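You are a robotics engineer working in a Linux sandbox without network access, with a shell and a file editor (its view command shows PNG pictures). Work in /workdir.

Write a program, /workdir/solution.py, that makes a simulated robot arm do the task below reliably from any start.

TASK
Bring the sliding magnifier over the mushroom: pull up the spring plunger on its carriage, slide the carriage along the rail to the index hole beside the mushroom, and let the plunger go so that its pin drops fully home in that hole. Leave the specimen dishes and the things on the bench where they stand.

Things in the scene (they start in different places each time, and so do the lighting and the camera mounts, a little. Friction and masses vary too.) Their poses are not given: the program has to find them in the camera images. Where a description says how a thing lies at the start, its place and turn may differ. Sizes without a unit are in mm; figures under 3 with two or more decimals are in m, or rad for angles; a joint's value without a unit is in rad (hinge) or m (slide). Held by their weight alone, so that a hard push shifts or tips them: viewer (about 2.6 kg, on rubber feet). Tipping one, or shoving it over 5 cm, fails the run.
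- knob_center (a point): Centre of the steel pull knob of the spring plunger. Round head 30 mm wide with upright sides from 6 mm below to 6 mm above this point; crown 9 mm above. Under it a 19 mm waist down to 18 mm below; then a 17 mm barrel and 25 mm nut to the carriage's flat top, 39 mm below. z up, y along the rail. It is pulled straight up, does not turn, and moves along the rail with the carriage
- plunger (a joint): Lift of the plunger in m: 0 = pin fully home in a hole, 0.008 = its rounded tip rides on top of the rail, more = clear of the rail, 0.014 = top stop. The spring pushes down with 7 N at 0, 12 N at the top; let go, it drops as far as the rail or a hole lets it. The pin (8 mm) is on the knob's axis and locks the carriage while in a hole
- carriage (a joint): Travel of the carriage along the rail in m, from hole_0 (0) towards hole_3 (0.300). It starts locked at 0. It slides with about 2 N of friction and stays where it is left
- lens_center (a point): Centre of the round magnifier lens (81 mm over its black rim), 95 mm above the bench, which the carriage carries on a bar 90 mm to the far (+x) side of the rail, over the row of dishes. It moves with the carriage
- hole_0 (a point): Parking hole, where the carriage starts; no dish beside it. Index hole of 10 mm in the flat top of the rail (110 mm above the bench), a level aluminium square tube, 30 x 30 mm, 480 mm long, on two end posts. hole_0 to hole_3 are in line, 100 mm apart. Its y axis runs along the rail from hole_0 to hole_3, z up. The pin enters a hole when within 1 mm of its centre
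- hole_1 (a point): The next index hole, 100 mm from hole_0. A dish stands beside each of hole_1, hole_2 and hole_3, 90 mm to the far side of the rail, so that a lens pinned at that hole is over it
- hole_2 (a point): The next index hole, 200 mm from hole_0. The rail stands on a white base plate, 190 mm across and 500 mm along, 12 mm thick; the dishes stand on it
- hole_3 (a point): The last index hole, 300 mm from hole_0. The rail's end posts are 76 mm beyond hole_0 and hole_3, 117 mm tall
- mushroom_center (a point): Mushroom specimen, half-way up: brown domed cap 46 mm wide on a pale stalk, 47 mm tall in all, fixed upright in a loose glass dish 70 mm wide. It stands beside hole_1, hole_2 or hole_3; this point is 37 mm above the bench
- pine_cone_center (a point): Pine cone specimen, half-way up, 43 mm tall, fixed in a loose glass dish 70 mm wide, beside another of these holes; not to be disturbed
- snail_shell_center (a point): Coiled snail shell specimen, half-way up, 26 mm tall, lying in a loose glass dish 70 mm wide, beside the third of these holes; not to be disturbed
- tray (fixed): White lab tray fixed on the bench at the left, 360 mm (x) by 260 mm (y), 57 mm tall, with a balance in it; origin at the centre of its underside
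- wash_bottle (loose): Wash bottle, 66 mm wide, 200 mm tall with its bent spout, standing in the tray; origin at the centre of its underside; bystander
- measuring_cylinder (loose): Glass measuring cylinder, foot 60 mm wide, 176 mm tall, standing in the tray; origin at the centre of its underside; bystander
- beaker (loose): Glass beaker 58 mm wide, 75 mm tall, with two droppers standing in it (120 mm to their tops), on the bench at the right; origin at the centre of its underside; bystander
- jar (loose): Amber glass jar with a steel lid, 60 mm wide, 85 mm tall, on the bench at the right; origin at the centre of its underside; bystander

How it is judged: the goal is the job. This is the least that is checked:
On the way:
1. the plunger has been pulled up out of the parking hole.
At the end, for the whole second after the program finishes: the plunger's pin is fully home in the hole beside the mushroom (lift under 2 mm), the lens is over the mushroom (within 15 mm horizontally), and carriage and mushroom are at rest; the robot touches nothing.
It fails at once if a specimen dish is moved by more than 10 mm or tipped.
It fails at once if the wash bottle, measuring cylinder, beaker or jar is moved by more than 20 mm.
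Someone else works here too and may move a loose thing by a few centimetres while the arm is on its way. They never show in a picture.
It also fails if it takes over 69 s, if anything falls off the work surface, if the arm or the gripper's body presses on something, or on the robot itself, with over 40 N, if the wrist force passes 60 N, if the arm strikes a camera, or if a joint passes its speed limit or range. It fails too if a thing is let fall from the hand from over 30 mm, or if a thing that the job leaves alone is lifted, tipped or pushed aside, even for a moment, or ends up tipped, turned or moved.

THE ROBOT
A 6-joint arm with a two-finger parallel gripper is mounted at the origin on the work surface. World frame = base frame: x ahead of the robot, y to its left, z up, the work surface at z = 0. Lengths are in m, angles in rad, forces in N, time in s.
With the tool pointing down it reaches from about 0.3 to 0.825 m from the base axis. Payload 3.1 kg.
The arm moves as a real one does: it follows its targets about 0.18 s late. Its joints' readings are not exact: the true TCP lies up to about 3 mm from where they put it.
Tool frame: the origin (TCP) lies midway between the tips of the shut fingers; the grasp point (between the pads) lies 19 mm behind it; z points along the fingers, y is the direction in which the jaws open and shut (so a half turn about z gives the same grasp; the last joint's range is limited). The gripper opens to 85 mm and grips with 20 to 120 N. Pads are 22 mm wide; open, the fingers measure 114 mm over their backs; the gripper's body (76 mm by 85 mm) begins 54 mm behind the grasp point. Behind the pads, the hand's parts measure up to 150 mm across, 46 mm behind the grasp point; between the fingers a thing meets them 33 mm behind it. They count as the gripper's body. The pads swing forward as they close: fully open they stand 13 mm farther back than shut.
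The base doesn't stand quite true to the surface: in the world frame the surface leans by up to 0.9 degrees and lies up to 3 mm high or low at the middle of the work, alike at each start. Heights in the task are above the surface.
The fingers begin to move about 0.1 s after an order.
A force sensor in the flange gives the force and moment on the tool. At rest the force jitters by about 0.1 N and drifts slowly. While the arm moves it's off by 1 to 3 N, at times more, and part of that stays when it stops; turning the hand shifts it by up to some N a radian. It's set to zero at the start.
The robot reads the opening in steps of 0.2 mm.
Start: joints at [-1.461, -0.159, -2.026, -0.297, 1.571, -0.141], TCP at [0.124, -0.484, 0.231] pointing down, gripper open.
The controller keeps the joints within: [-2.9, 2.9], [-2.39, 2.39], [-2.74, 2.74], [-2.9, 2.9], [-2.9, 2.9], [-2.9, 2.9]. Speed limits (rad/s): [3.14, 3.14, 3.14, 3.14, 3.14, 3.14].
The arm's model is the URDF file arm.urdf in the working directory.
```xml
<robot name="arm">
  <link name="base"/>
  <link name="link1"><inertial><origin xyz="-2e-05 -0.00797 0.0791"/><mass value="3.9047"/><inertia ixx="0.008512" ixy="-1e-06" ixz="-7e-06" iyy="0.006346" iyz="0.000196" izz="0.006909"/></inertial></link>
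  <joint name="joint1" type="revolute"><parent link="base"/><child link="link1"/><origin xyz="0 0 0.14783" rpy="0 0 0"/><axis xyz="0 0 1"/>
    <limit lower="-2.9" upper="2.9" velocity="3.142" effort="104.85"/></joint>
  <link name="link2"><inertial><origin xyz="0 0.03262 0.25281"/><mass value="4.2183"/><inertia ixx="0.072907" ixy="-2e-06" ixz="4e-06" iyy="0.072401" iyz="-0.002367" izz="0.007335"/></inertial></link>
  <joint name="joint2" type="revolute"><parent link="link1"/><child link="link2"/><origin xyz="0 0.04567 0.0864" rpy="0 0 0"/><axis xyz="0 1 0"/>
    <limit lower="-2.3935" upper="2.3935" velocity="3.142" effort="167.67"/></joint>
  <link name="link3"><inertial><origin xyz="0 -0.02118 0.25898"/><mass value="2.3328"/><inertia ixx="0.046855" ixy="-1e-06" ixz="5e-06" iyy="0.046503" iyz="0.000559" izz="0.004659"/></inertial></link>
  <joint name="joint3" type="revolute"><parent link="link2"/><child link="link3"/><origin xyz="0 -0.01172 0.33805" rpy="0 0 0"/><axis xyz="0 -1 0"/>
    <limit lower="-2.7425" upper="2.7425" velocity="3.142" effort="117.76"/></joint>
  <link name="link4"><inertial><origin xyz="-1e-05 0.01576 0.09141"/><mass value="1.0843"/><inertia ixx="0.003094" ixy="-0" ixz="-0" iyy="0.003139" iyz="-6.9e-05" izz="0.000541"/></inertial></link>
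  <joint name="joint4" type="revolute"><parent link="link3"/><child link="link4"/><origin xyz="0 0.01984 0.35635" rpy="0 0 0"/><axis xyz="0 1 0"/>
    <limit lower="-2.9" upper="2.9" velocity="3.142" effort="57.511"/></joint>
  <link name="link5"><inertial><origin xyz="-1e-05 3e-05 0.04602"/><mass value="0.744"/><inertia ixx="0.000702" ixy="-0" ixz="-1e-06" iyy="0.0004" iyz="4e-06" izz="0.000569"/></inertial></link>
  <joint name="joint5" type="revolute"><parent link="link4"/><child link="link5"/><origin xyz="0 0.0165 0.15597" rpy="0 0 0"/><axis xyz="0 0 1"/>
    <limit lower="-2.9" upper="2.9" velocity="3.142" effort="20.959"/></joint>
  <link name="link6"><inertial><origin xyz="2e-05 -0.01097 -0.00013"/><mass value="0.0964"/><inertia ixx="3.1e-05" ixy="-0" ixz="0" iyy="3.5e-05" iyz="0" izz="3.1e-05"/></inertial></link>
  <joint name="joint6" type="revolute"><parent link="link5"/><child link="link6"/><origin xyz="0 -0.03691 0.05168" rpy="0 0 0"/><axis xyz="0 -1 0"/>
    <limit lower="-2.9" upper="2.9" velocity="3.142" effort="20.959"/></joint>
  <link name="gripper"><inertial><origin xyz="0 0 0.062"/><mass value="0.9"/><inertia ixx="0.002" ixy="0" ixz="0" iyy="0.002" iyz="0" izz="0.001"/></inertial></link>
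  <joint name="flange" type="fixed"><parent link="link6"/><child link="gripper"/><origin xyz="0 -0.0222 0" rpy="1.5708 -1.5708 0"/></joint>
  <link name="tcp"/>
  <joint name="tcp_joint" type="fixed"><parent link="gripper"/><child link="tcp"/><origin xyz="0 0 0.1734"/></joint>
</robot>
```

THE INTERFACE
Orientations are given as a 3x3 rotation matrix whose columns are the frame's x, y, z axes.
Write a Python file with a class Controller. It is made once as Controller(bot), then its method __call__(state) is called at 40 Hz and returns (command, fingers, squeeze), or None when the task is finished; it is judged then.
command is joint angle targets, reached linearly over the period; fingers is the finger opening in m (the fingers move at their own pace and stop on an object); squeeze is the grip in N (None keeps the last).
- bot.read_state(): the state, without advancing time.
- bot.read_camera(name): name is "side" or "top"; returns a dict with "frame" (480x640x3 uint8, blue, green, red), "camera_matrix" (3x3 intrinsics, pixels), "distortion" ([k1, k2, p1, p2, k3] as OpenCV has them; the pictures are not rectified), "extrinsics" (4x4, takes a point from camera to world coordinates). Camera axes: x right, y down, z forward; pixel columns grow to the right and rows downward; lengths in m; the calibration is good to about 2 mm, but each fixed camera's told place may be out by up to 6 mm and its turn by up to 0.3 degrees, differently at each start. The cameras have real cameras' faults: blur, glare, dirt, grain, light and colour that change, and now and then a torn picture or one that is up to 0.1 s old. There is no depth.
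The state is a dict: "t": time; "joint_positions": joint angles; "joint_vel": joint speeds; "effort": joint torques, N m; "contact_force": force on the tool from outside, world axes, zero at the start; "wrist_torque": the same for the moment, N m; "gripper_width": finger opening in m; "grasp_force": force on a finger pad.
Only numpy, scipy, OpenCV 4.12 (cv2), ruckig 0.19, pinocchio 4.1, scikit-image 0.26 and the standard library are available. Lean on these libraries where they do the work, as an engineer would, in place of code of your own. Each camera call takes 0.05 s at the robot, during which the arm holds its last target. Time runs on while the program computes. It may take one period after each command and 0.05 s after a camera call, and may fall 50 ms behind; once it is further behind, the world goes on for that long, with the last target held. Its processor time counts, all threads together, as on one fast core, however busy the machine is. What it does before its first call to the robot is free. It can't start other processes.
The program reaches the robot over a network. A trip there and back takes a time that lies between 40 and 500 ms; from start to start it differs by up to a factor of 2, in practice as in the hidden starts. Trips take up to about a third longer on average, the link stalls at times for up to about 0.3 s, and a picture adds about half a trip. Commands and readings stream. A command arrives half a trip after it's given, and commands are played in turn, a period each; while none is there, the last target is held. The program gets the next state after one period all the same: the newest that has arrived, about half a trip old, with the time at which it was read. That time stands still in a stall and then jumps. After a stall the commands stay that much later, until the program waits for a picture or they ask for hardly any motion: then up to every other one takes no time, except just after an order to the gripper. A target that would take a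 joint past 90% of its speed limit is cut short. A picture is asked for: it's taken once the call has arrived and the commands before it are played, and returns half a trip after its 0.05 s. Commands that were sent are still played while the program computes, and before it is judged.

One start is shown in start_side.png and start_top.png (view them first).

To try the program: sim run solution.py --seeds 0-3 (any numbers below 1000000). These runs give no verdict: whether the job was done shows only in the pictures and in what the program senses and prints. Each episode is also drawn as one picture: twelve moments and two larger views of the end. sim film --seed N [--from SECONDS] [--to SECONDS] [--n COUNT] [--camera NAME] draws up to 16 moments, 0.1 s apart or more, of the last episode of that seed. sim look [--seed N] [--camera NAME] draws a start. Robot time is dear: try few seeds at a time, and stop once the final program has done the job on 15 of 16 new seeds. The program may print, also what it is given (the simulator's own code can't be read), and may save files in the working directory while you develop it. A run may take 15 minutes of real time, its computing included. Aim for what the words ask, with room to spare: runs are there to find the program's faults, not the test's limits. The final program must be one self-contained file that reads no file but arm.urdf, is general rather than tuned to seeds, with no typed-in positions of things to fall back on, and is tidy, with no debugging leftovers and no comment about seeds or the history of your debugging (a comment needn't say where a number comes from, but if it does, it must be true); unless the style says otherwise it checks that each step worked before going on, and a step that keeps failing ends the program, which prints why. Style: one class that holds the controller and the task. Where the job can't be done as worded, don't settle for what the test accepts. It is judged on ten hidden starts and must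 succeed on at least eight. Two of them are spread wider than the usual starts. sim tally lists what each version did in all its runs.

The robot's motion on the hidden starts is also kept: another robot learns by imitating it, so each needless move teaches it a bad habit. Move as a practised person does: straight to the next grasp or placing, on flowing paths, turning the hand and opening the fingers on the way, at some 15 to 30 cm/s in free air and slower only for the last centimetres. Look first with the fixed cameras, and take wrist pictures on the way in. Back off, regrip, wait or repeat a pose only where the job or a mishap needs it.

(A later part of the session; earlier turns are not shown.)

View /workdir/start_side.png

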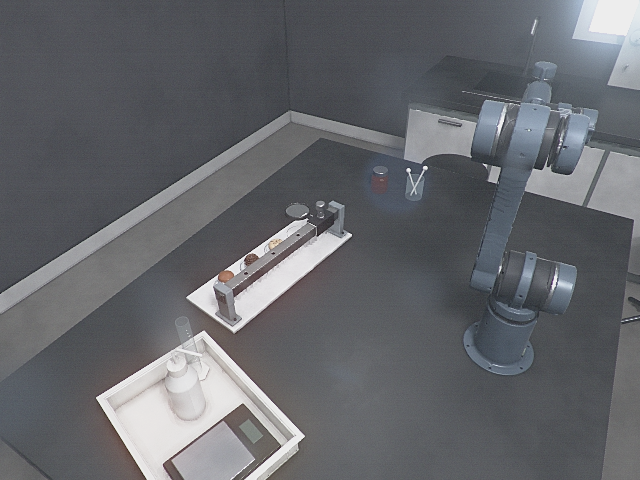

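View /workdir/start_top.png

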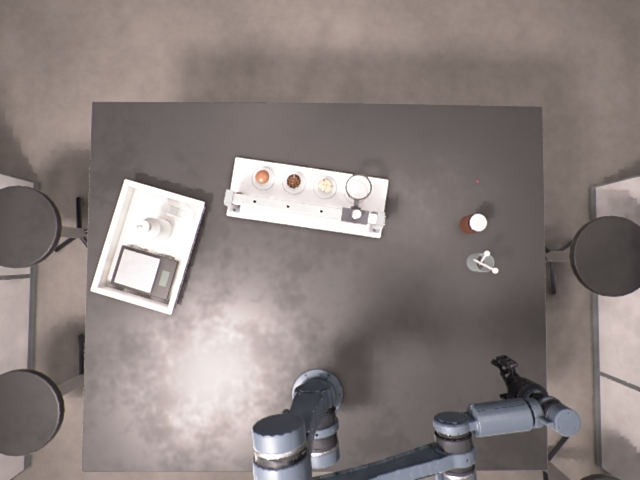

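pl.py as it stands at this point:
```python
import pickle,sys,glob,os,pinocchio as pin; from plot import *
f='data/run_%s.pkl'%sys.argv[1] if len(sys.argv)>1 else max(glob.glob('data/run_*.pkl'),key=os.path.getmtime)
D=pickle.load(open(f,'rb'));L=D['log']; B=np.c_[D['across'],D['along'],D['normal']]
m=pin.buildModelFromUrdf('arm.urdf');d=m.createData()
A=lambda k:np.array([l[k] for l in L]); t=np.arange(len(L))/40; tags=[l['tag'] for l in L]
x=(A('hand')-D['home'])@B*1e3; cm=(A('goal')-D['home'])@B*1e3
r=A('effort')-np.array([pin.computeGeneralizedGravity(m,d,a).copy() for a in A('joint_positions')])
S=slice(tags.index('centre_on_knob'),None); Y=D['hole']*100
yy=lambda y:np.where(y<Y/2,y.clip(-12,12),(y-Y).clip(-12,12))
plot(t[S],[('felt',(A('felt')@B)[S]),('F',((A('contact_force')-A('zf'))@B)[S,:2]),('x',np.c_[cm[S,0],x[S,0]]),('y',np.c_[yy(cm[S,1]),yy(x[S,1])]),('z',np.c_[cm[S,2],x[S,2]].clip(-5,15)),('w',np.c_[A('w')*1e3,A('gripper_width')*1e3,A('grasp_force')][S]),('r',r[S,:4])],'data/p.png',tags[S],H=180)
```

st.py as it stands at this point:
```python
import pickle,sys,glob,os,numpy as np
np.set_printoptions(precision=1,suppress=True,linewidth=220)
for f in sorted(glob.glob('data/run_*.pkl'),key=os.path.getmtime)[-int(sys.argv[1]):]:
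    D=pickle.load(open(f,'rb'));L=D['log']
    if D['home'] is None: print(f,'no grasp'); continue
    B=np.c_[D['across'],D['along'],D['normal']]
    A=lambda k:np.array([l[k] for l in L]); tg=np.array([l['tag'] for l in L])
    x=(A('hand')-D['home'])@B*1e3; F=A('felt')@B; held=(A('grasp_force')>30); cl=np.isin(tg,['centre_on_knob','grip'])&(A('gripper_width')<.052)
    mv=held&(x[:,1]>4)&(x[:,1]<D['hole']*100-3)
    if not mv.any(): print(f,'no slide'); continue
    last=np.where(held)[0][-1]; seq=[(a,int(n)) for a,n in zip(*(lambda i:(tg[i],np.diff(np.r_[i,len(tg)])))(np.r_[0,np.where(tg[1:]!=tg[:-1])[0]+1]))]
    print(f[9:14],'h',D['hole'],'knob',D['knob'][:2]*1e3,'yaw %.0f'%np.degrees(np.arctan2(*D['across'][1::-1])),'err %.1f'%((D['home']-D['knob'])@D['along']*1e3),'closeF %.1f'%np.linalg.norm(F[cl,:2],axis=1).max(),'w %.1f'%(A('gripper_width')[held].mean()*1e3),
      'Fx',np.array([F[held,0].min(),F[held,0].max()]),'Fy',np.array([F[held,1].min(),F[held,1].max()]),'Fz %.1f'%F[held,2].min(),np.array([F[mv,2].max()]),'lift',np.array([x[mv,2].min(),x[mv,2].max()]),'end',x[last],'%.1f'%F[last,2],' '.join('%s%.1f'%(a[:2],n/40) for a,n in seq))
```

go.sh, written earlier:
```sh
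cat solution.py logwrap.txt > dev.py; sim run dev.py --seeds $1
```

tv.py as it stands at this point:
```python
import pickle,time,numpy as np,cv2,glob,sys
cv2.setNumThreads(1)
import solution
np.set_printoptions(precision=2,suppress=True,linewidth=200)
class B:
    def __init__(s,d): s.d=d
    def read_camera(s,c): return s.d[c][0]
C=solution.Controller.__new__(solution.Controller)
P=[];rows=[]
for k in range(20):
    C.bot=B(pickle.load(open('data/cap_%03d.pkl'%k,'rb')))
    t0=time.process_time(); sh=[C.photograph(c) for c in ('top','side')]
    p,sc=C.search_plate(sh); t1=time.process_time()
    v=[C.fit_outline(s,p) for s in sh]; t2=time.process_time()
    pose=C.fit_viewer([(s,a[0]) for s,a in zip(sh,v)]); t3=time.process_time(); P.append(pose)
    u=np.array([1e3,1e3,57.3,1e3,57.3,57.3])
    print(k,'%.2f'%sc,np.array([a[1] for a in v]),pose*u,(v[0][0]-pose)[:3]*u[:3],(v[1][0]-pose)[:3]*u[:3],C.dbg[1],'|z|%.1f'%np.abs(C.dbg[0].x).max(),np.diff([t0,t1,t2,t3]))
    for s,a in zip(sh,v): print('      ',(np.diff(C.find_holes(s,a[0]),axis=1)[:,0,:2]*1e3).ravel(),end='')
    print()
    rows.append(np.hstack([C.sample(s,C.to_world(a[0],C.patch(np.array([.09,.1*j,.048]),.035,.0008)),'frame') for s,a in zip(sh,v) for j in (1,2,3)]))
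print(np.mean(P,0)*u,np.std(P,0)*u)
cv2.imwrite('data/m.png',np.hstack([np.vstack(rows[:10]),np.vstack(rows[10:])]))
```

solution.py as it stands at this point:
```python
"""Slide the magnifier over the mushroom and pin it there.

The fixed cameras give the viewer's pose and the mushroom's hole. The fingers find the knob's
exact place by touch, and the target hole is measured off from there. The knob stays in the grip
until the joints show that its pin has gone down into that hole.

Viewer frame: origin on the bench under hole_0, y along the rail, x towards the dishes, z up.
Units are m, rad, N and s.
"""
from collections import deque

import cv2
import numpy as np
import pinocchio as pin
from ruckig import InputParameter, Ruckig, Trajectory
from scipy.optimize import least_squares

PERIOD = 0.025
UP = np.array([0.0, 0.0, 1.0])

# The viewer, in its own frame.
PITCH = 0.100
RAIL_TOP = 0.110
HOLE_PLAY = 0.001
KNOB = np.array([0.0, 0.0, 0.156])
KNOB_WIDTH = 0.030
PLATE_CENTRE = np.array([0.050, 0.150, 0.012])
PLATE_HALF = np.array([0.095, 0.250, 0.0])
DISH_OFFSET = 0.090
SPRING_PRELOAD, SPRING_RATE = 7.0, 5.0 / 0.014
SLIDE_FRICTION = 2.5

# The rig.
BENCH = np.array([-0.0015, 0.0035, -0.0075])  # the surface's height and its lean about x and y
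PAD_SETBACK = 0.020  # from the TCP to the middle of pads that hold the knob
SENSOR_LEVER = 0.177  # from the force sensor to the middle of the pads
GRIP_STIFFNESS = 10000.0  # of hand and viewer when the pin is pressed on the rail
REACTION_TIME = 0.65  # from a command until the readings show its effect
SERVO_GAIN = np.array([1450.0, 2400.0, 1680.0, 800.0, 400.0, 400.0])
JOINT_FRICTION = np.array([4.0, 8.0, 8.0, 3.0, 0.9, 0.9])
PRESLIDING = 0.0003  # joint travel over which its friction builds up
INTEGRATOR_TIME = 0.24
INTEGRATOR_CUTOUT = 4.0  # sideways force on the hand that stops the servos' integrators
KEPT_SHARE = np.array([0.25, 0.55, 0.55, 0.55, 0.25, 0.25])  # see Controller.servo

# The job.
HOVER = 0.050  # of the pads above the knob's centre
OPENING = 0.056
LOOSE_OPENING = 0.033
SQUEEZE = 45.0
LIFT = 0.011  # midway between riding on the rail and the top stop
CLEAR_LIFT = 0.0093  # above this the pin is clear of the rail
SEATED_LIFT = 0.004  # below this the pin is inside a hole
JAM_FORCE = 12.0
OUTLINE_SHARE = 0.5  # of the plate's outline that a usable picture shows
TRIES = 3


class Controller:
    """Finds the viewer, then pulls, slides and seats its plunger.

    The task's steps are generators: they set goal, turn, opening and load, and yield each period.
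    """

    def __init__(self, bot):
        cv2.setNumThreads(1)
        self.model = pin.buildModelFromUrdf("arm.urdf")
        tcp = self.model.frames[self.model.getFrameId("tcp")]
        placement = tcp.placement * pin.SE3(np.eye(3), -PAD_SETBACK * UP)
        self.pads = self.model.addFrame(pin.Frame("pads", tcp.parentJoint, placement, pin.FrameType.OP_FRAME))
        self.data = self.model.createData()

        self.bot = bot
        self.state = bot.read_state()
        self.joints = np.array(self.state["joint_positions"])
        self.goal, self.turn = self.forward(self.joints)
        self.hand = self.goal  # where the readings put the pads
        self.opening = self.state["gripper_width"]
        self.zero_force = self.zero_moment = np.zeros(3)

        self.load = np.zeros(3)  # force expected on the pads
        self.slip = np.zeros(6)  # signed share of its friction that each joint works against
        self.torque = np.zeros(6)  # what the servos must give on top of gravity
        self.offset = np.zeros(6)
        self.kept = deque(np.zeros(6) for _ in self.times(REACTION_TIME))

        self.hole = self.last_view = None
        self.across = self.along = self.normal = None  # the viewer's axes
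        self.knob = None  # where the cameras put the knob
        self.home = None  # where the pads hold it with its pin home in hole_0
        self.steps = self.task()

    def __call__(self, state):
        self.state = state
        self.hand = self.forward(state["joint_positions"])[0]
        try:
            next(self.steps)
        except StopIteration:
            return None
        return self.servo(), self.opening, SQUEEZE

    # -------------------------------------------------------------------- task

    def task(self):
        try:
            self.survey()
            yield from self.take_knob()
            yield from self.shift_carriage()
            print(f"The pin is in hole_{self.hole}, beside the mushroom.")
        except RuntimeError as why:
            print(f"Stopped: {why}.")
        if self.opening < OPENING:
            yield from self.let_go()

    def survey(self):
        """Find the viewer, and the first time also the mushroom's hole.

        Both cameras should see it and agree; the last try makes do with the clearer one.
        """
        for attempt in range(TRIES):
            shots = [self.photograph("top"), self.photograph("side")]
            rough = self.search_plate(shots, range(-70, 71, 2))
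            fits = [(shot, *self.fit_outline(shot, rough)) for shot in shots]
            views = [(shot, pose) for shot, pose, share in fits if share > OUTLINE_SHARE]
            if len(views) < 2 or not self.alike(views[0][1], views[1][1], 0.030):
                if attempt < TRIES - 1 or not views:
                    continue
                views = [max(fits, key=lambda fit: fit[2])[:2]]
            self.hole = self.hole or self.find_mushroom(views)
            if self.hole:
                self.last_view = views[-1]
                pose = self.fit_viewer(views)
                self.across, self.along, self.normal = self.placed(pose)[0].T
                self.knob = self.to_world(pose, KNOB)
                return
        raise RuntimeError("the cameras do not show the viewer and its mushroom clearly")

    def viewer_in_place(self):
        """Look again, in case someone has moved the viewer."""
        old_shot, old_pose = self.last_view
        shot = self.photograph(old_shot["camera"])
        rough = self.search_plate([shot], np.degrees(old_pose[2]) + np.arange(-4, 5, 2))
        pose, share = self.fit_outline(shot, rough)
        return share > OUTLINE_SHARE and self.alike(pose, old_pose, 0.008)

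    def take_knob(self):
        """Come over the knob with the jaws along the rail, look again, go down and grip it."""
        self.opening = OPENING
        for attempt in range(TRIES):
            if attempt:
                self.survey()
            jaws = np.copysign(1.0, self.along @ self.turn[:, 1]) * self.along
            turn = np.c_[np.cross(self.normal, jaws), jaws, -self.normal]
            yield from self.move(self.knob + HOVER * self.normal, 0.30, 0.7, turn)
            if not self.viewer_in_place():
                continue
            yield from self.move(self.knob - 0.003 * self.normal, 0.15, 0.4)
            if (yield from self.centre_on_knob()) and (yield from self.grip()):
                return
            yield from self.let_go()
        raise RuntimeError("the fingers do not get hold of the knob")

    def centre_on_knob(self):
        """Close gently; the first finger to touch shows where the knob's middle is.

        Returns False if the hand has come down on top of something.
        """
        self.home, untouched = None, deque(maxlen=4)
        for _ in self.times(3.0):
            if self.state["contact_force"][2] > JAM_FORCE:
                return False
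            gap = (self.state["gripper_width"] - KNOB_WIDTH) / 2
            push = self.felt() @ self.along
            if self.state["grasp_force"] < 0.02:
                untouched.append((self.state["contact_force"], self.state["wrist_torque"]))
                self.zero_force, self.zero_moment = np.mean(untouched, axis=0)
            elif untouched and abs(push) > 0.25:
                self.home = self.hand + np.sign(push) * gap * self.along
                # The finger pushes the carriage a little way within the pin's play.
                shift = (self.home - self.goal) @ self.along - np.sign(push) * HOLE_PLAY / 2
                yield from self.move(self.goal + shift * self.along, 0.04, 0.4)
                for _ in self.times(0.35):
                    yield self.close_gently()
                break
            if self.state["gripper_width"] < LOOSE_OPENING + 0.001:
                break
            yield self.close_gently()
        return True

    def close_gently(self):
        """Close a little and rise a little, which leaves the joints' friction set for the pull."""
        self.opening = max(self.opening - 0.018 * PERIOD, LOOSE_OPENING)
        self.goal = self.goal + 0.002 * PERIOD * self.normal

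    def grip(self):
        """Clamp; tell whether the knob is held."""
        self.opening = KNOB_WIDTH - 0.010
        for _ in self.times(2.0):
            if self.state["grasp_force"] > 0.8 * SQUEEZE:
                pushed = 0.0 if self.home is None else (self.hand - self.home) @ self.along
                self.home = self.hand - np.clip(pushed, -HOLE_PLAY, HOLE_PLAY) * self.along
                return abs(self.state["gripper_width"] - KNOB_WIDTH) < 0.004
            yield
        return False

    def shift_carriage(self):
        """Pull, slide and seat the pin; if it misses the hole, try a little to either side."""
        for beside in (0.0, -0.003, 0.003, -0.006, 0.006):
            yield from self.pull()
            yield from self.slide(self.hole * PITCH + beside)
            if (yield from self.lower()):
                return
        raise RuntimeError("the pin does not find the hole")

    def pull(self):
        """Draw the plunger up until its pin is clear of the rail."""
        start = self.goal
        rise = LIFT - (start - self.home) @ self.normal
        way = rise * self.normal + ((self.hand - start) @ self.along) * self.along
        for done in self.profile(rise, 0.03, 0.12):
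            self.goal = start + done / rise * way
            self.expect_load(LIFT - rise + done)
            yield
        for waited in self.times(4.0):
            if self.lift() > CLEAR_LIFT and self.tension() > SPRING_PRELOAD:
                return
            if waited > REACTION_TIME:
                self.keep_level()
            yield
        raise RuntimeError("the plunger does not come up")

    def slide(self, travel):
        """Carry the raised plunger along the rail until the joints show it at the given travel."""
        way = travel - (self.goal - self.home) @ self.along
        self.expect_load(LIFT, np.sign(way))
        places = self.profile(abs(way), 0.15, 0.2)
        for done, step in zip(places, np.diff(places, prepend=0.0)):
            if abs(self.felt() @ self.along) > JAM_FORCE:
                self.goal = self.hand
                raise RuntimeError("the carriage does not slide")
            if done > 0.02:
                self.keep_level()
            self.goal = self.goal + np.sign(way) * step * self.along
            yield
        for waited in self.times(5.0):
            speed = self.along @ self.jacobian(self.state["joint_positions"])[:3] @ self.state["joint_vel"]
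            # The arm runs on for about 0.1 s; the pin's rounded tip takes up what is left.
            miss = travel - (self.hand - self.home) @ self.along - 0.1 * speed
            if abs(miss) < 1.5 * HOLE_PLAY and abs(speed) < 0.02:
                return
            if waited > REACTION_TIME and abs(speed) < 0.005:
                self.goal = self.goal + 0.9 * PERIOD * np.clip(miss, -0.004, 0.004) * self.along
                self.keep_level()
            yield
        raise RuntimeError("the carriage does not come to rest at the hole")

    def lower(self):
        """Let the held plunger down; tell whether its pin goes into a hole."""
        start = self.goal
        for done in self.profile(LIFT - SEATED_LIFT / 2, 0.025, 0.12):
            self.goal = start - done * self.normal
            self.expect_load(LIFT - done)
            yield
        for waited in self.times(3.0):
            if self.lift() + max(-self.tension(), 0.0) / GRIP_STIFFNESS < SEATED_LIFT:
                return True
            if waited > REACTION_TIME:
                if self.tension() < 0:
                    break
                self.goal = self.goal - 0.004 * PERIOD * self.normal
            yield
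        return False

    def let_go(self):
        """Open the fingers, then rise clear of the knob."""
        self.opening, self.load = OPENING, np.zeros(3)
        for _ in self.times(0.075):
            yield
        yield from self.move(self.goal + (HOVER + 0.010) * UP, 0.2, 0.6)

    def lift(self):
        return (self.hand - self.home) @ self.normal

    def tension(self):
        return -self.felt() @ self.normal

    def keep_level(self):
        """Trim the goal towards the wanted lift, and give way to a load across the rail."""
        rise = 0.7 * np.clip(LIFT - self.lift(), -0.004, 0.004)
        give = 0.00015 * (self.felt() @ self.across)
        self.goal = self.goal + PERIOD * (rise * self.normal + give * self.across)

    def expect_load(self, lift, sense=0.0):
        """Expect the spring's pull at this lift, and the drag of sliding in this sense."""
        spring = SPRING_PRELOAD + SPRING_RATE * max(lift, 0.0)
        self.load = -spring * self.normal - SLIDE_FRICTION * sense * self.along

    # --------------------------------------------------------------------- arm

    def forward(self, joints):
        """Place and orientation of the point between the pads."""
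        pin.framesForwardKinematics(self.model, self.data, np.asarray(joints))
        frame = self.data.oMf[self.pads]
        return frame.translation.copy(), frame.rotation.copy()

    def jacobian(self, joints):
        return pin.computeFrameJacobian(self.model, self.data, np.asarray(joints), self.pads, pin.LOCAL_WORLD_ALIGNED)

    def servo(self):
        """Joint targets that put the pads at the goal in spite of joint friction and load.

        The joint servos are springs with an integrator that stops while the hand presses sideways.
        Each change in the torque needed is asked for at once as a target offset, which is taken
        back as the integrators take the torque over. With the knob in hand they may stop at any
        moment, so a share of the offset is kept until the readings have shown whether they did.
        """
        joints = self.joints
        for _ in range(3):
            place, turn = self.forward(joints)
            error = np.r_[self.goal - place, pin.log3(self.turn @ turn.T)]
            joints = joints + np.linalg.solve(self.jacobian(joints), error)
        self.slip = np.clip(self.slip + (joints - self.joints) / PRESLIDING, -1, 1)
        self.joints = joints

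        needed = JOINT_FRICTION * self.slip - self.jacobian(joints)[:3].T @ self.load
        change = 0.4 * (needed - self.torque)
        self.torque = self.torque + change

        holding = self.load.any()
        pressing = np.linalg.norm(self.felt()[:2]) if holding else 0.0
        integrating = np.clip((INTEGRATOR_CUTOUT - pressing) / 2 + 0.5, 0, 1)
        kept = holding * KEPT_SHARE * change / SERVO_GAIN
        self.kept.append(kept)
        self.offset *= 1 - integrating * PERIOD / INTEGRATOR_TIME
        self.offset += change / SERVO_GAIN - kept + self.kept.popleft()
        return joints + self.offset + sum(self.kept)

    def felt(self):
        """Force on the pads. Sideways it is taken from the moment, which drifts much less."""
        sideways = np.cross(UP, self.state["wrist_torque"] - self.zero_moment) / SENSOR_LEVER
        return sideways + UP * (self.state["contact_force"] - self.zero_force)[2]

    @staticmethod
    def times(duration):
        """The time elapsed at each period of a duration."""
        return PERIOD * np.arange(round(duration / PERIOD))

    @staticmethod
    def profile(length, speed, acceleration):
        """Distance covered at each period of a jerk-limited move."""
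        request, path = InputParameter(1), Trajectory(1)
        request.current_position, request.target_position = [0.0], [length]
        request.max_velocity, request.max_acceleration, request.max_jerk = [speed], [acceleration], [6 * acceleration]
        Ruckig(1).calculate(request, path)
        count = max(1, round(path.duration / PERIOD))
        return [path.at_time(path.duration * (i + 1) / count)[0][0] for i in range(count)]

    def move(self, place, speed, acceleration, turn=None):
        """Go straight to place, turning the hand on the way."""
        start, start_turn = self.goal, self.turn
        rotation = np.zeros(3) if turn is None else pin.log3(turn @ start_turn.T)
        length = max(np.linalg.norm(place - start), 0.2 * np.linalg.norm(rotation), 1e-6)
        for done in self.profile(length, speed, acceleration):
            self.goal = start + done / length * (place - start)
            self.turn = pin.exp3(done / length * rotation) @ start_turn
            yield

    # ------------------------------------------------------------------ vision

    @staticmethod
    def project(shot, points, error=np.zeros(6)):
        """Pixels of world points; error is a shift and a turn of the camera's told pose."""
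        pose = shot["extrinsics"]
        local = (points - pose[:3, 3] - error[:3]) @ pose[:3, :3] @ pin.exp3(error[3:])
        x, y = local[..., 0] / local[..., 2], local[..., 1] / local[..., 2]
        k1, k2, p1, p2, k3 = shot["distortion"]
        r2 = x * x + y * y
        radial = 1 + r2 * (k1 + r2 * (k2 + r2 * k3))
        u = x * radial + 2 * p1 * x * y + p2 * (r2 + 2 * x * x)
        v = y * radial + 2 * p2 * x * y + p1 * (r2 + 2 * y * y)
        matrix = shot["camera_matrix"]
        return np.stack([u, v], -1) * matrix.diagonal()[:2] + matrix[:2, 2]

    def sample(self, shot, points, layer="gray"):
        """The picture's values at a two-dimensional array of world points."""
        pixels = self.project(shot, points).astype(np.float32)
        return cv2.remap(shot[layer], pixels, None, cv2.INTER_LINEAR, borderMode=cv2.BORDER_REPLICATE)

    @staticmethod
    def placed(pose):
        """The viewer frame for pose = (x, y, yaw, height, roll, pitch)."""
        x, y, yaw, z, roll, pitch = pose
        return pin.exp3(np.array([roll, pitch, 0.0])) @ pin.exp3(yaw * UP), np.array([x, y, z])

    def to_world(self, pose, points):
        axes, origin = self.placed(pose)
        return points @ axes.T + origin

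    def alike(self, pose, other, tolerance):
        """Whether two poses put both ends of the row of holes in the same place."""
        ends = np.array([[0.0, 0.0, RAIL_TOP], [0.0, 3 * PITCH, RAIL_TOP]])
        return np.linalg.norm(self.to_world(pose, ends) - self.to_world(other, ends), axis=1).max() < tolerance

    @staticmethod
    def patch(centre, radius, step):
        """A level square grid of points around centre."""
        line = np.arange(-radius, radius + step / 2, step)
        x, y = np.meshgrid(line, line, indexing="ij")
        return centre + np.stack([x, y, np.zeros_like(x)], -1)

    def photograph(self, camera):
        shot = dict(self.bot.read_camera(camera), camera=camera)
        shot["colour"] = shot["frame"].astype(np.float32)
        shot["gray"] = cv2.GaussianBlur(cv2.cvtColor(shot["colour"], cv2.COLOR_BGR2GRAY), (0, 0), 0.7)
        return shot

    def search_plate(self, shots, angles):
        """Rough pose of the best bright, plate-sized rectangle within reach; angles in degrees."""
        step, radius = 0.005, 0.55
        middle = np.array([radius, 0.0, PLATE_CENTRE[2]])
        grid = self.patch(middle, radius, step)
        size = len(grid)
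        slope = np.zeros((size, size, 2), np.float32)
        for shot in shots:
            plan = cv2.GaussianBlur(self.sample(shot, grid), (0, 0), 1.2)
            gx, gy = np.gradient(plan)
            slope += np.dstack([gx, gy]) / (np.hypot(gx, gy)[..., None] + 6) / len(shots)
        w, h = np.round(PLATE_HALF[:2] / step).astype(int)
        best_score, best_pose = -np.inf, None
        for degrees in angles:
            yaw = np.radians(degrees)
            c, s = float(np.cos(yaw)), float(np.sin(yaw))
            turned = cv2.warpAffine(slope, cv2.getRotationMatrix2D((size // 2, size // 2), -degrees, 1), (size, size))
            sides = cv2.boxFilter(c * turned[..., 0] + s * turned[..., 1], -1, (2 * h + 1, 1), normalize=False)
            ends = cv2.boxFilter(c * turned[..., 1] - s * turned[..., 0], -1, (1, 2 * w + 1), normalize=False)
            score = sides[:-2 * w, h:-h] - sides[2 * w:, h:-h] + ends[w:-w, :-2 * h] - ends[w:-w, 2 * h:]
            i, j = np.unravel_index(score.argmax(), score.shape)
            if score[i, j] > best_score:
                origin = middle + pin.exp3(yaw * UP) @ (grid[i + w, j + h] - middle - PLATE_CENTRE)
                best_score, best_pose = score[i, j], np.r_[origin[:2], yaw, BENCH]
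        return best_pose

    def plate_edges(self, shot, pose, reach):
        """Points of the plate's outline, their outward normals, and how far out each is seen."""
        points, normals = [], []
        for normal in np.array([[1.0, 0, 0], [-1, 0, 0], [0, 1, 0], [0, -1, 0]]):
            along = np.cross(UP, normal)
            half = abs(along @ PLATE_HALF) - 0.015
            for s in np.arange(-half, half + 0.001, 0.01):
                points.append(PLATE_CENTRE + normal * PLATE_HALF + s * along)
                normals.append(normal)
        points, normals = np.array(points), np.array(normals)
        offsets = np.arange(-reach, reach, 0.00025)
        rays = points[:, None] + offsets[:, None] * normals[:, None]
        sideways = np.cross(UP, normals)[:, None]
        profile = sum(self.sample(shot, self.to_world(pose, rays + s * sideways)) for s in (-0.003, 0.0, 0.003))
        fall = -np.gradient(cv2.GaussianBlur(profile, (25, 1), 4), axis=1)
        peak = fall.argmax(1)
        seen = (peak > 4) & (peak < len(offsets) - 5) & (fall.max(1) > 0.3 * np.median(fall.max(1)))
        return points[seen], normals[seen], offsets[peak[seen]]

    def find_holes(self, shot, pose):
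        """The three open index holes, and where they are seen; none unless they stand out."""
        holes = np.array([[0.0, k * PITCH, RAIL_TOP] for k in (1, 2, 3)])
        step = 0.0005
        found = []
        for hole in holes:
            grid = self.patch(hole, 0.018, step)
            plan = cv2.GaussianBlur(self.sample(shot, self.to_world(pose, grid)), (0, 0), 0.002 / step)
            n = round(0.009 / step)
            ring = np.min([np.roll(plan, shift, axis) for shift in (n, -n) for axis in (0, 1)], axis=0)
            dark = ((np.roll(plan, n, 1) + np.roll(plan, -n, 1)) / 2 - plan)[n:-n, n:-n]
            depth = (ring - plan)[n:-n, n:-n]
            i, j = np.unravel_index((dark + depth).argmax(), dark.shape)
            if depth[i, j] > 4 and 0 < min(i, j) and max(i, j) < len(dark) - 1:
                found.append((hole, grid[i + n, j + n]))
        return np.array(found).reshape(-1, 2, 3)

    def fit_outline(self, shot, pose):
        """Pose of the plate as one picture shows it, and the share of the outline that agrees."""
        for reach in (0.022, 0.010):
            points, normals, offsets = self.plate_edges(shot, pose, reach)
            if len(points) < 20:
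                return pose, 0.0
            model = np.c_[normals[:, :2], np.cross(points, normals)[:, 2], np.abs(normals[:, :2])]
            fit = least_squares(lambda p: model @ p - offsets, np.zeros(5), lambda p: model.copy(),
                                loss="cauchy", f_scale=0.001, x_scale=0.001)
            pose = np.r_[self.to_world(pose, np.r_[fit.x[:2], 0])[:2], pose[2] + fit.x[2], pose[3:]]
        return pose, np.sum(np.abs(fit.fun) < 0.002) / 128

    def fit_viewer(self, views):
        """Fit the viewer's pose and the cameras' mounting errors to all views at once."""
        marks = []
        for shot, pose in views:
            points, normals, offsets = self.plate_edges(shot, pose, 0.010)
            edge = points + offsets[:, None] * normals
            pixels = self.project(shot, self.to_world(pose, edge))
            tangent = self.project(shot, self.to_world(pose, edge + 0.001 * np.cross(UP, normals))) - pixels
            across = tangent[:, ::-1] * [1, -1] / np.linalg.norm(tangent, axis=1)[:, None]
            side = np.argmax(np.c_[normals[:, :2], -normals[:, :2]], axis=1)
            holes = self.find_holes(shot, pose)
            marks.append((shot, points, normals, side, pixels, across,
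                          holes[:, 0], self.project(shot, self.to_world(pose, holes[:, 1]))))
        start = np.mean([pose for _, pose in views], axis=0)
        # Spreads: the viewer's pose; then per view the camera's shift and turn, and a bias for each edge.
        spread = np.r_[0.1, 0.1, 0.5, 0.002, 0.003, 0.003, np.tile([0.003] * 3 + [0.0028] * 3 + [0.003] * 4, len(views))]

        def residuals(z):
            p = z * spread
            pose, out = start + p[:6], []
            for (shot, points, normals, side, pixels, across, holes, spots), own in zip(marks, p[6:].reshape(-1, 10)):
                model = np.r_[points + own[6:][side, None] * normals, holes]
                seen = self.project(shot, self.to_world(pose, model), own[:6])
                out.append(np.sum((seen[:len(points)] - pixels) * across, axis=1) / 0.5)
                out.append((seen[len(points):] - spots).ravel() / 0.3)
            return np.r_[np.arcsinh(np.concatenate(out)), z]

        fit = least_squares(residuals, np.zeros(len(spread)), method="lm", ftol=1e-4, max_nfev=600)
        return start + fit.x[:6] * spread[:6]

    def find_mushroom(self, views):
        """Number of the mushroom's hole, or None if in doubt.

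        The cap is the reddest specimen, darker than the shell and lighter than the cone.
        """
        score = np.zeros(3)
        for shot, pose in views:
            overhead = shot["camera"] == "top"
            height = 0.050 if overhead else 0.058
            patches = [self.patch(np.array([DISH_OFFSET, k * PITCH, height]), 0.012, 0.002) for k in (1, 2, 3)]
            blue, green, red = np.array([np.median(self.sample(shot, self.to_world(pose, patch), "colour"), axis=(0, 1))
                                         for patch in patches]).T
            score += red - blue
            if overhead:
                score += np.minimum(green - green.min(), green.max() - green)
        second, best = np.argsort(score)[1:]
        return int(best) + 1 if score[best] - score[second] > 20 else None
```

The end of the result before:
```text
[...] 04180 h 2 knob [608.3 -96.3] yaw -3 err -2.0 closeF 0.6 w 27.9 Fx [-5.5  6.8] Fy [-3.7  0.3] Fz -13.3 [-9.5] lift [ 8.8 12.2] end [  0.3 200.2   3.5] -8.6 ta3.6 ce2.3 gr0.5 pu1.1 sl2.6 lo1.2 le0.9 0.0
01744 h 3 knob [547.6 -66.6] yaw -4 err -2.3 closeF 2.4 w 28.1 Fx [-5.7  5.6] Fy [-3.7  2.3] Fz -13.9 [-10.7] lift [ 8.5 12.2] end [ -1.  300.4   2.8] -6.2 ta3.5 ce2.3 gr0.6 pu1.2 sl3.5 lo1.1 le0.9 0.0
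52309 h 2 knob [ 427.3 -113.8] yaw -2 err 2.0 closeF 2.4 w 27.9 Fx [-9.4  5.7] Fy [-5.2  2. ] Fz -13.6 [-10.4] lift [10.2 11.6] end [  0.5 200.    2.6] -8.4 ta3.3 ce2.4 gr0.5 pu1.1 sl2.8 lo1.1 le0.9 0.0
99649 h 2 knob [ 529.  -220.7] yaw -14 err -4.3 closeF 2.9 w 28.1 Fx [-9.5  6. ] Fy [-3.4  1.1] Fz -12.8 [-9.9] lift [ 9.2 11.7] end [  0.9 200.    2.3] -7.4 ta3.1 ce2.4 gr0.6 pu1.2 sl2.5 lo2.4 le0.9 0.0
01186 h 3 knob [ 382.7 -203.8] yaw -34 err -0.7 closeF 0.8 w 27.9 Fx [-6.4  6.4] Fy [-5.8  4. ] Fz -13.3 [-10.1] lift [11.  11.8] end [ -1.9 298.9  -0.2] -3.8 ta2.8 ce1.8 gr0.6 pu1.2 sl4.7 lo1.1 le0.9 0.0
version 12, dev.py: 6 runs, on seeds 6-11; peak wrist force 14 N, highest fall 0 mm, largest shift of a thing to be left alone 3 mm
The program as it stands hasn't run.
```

```bash
cd /workdir; python pl.py 99649; cp data/p.png data/pa.png; python pl.py 01186; cp data/p.png data/pb.png; python pl.py 01744
```

View /workdir/data/pa.png

View /workdir/data/pb.png

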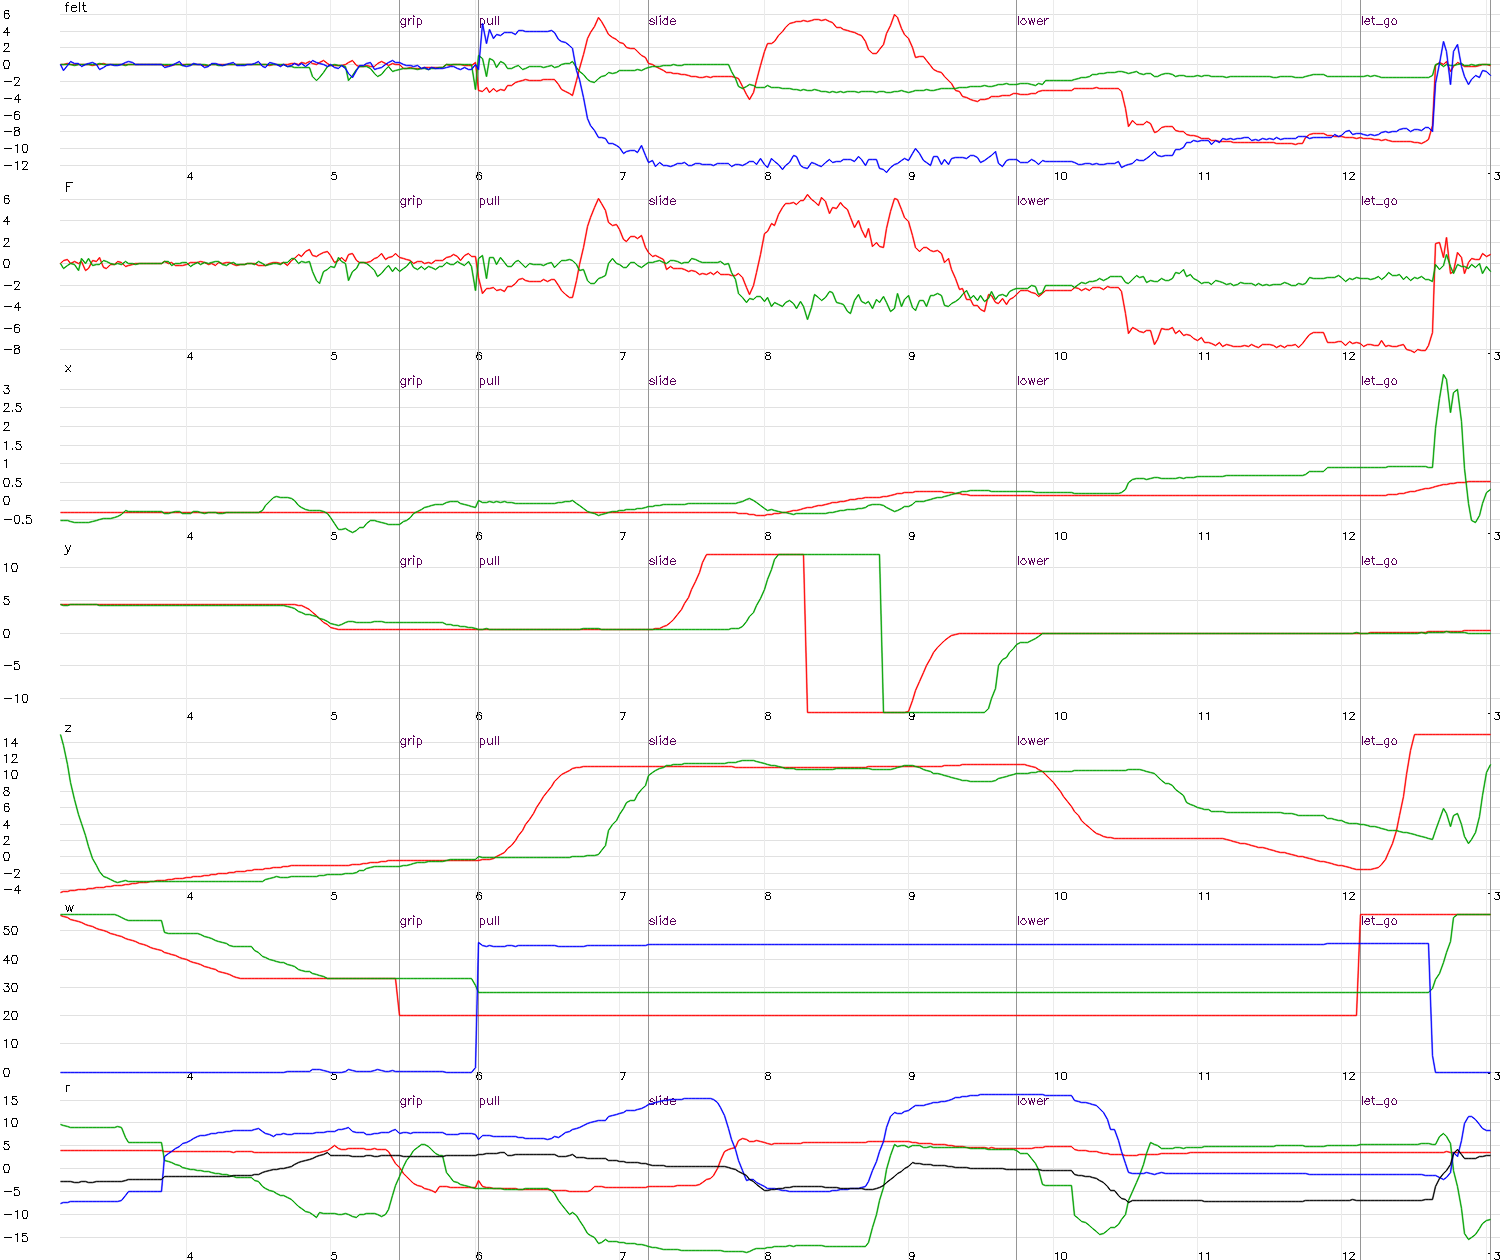

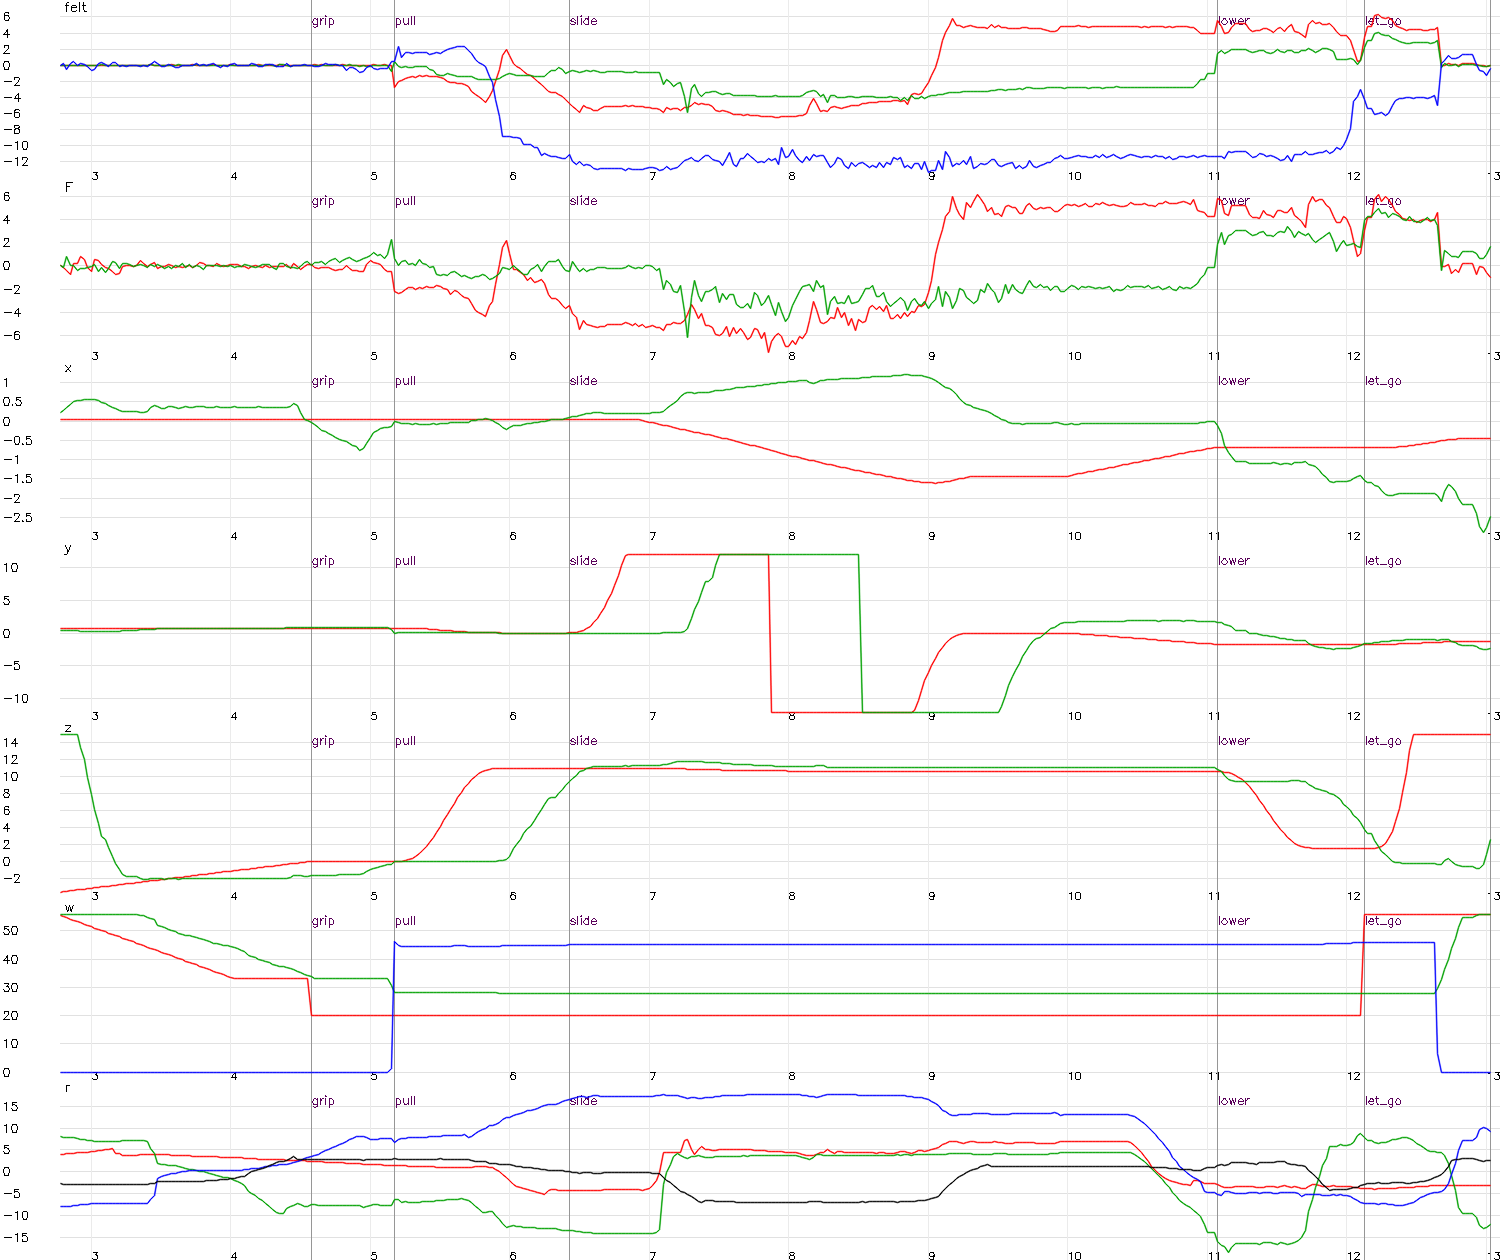

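```bash
cd /workdir; python - <<'E'
s=open('solution.py').read()
def rep(a,b):
    global s
    assert s.count(a)==1,a
    s=s.replace(a,b)
rep("abs(miss) < 1.5 * HOLE_PLAY and","abs(miss) < TIP_CATCH and")
rep("            # The arm runs on for about 0.1 s; the pin's rounded tip takes up what is left.\n            miss = travel - (self.hand - self.home) @ self.along - 0.1 * speed\n","            miss = travel - (self.hand - self.home) @ self.along - RUN_ON * speed\n")
rep("KNOB = np","TIP_CATCH = 0.0023  # from this near, the pin's rounded tip draws it into the hole\nKNOB = np")
rep("SERVO_GAIN = np","RUN_ON = 0.1  # time for which a slowing arm keeps its speed, in effect\nSERVO_GAIN = np")
rep("self.profile(LIFT - SEATED_LIFT / 2, 0.025, 0.12)","self.profile(LIFT - 0.0005, 0.03, 0.12)")
rep("self.goal - 0.004 * PERIOD * self.normal","self.goal - 0.006 * PERIOD * self.normal")
rep('''        give = 0.00015 * (self.felt() @ self.across)
''','''        force, stray = self.felt() @ self.across, (self.hand - self.home) @ self.across
        # The force levels off once the viewer slips, so straying against it counts as well.
        give = 0.00015 * force - (0.7 * stray if force * stray < 0 else 0.0)
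''')
rep('''"""The three open index holes, and where they are seen; none unless they stand out."""''','''"""For each open index hole that shows as a dark spot: where it should be and where it is seen."""''')
rep('''            ring = np.min([np.roll(plan, shift, axis) for shift in (n, -n) for axis in (0, 1)], axis=0)
            dark = ((np.roll(plan, n, 1) + np.roll(plan, -n, 1)) / 2 - plan)[n:-n, n:-n]
            depth = (ring - plan)[n:-n, n:-n]
''','''            around = np.array([np.roll(plan, shift, axis) for axis in (0, 1) for shift in (n, -n)])
            contrast = (around - plan)[:, n:-n, n:-n]
            dark, depth = contrast[2:].mean(0), contrast.min(0)
''')
rep("        points, normals = [], []\n        for normal in np.array([[1.0, 0, 0], [-1, 0, 0], [0, 1, 0], [0, -1, 0]]):\n            along = np.cross(UP, normal)\n            half = abs(along @ PLATE_HALF) - 0.015\n            for s in np.arange(-half, half + 0.001, 0.01):\n                points.append(PLATE_CENTRE + normal * PLATE_HALF + s * along)\n                normals.append(normal)\n        points, normals = np.array(points), np.array(normals)\n","        points, normals = self.outline\n")
rep("    def plate_edges(",'''    @staticmethod
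    def plate_outline():
        """Points 10 mm apart around the plate's top, and their outward normals."""
        points, normals = [], []
        for normal in np.array([[1.0, 0, 0], [-1, 0, 0], [0, 1, 0], [0, -1, 0]]):
            along = np.cross(UP, normal)
            half = abs(along @ PLATE_HALF) - 0.015
            for s in np.arange(-half, half + 0.001, 0.01):
                points.append(PLATE_CENTRE + normal * PLATE_HALF + s * along)
                normals.append(normal)
        return np.array(points), np.array(normals)

    def plate_edges(''')
rep("/ 128","/ len(self.outline[0])")
rep("        self.data = self.model.createData()\n","        self.data = self.model.createData()\n        self.outline = self.plate_outline()\n")
rep("            model = np.c_[normals[:, :2]","            # Unknowns: shift in x and y, turn, and how much wider and longer the plate looks.\n            model = np.c_[normals[:, :2]")
rep("        spread = np.r_[0.1, 0.1, 0.5, 0.002, 0.003, 0.003, np.tile([0.003] * 3 + [0.0028] * 3 + [0.003] * 4, len(views))]","        per_view = [0.003] * 3 + [0.0028] * 3 + [0.003] * 4\n        spread = np.r_[0.1, 0.1, 0.5, 0.002, 0.003, 0.003, per_view * len(views)]")
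rep('''        raise RuntimeError("the cameras do not show''','''        raise RuntimeError("the cameras do not show''')
open('solution.py','w').write(s)
w=open('logwrap.txt').read()
w=w.replace("        if out is None:\n","""        if out is None:
            for i,c in enumerate(('top','side')):
                a=dict(self.shots[i]); a['gray']=cv2.GaussianBlur(a['frame'].astype(np.float32).mean(2),(0,0),.7)
                p=self.fit_outline(a,self.fit_outline(a,self.last_view[1])[0])[0]; p2=self.fit_outline(self.photograph(c),p)[0]
                e=np.array([[.09,.1,0],[.09,.3,0]]); print('net shift',c,(1e3*(self.to_world(p2,e)-self.to_world(p,e))[:,:2]).round(1).ravel())
""")
open('logwrap.txt','w').write(w)
E
sed -i 's/^C=solution.Controller.__new__(solution.Controller)/&; C.outline=C.plate_outline()/' tv.py
bash go.sh 10-15 | grep -v -e drawn -e printed; python st.py 6; sim tally | tail -2
```

```text
seed 10: ran (16.19 s, 0.07 s of it while the program computed)
  peaks (forces smoothed over 0.04 s; joint_speed as a share of its limit): {'wrist_N': 13.18, 'joint_speed': 0.2}
    The pin is in hole_2, beside the mushroom.
    net shift top [ 0.3  0.   0.4 -0. ]
    net shift side [0.6 0.9 0.6 0.8]
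    log 99649
seed 11: ran (16.47 s, 0.12 s of it while the program computed)
  peaks (forces smoothed over 0.04 s; joint_speed as a share of its limit): {'wrist_N': 13.77, 'joint_speed': 0.22}
    The pin is in hole_3, beside the mushroom.
    net shift top [-0.9  0.4 -1.9  1.1]
    net shift side [-0.1  0.8 -0.8  1.3]
    log 01186
seed 12: ran (14.89 s)
  peaks (forces smoothed over 0.04 s; joint_speed as a share of its limit): {'wrist_N': 12.45, 'joint_speed': 0.23}
    The pin is in hole_1, beside the mushroom.
    net shift top [-0.5  0.2 -0.4  0.1]
    net shift side [-0.5  0.1 -0.4  0.1]
    log 28889
seed 13: ran (17.99 s, 0.08 s of it while the program computed)
  peaks (forces smoothed over 0.04 s; joint_speed as a share of its limit): {'wrist_N': 14.12, 'joint_speed': 0.22}
    The pin is in hole_1, beside the mushroom.
    net shift top [ 0.2  0.3 -0.2  0.4]
    net shift side [ 0.3  0.7 -0.1  0.8]
    log 74759
seed 14: ran (14.84 s)
  peaks (forces smoothed over 0.04 s; joint_speed as a share of its limit): {'wrist_N': 13.37, 'joint_speed': 0.19}
    The pin is in hole_2, beside the mushroom.
    net shift top [ 0.5 -0.4  0.6 -0.4]
    net shift side [-0.2 -0.  -0.2 -0. ]
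    log 44197
seed 15: ran (16.43 s)
  peaks (forces smoothed over 0.04 s; joint_speed as a share of its limit): {'wrist_N': 13.38, 'joint_speed': 0.22}
    The pin is in hole_2, beside the mushroom.
    net shift top [-1.2  0.7 -1.2  0.7]
    net shift side [-1.4  0.3 -1.5  0.3]
    log 06194
6 run
28889 h 1 knob [ 436.2 -119. ] yaw -15 err -5.3 closeF 2.1 w 28.1 Fx [-4.   7.2] Fy [-3.1  0.5] Fz -12.9 [-10.4] lift [10.  11.5] end [-0.6 99.9  1.3] -7.0 ta3.1 ce2.1 gr0.5 pu1.2 sl1.9 lo1.0 le0.9 0.0
01186 h 3 knob [ 382.7 -203.8] yaw -34 err -0.7 closeF 0.8 w 27.9 Fx [-6.1  6.2] Fy [-5.8  0.4] Fz -13.3 [-10.2] lift [11.2 11.8] end [ -0.8 300.7   0. ] -7.9 ta2.8 ce1.8 gr0.6 pu1.2 sl3.4 lo1.0 le0.9 0.0
99649 h 2 knob [ 529.  -220.7] yaw -14 err -4.3 closeF 4.9 w 28.1 Fx [-9.6  5.8] Fy [-3.5  1.2] Fz -12.6 [-10.1] lift [ 9.  11.5] end [  0.8 200.    2. ] -7.8 ta3.1 ce2.3 gr0.6 pu1.1 sl2.5 lo2.0 le0.9 0.0
74759 h 1 knob [582.6 -65. ] yaw -16 err -3.5 closeF 4.2 w 28.0 Fx [-6.1  8.5] Fy [-3.7  0.6] Fz -14.5 [-11.6] lift [13.1 14.2] end [ -0.  102.    2.3] -7.8 ta3.6 ce2.4 gr0.6 pu2.8 sl2.1 lo1.3 le0.9 0.0
44197 h 2 knob [ 520.7 -294.5] yaw 8 err -5.8 closeF 7.1 w 28.1 Fx [-3.5  7.7] Fy [-3.6  2.4] Fz -13.2 [-10.4] lift [ 9.7 12.2] end [  1.3 201.5   0.1] 7.2 ta3.0 ce2.0 gr0.5 pu1.1 sl2.6 lo1.0 le0.9 0.0
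06194 h 2 knob [ 458.8 -170.2] yaw -24 err -2.3 closeF 0.8 w 27.9 Fx [-5.2  6.7] Fy [-4.6  1.2] Fz -13.1 [-10.2] lift [10.3 11.7] end [ -1.3 200.5   0.5] -7.7 ta3.0 ce2.4 gr0.8 pu1.4 sl2.8 lo1.0 le0.9 0.0
version 13, dev.py: 6 runs, on seeds 10-15; peak wrist force 14 N, highest fall 0 mm, largest shift of a thing to be left alone 2 mm
The program as it stands hasn't run.
```

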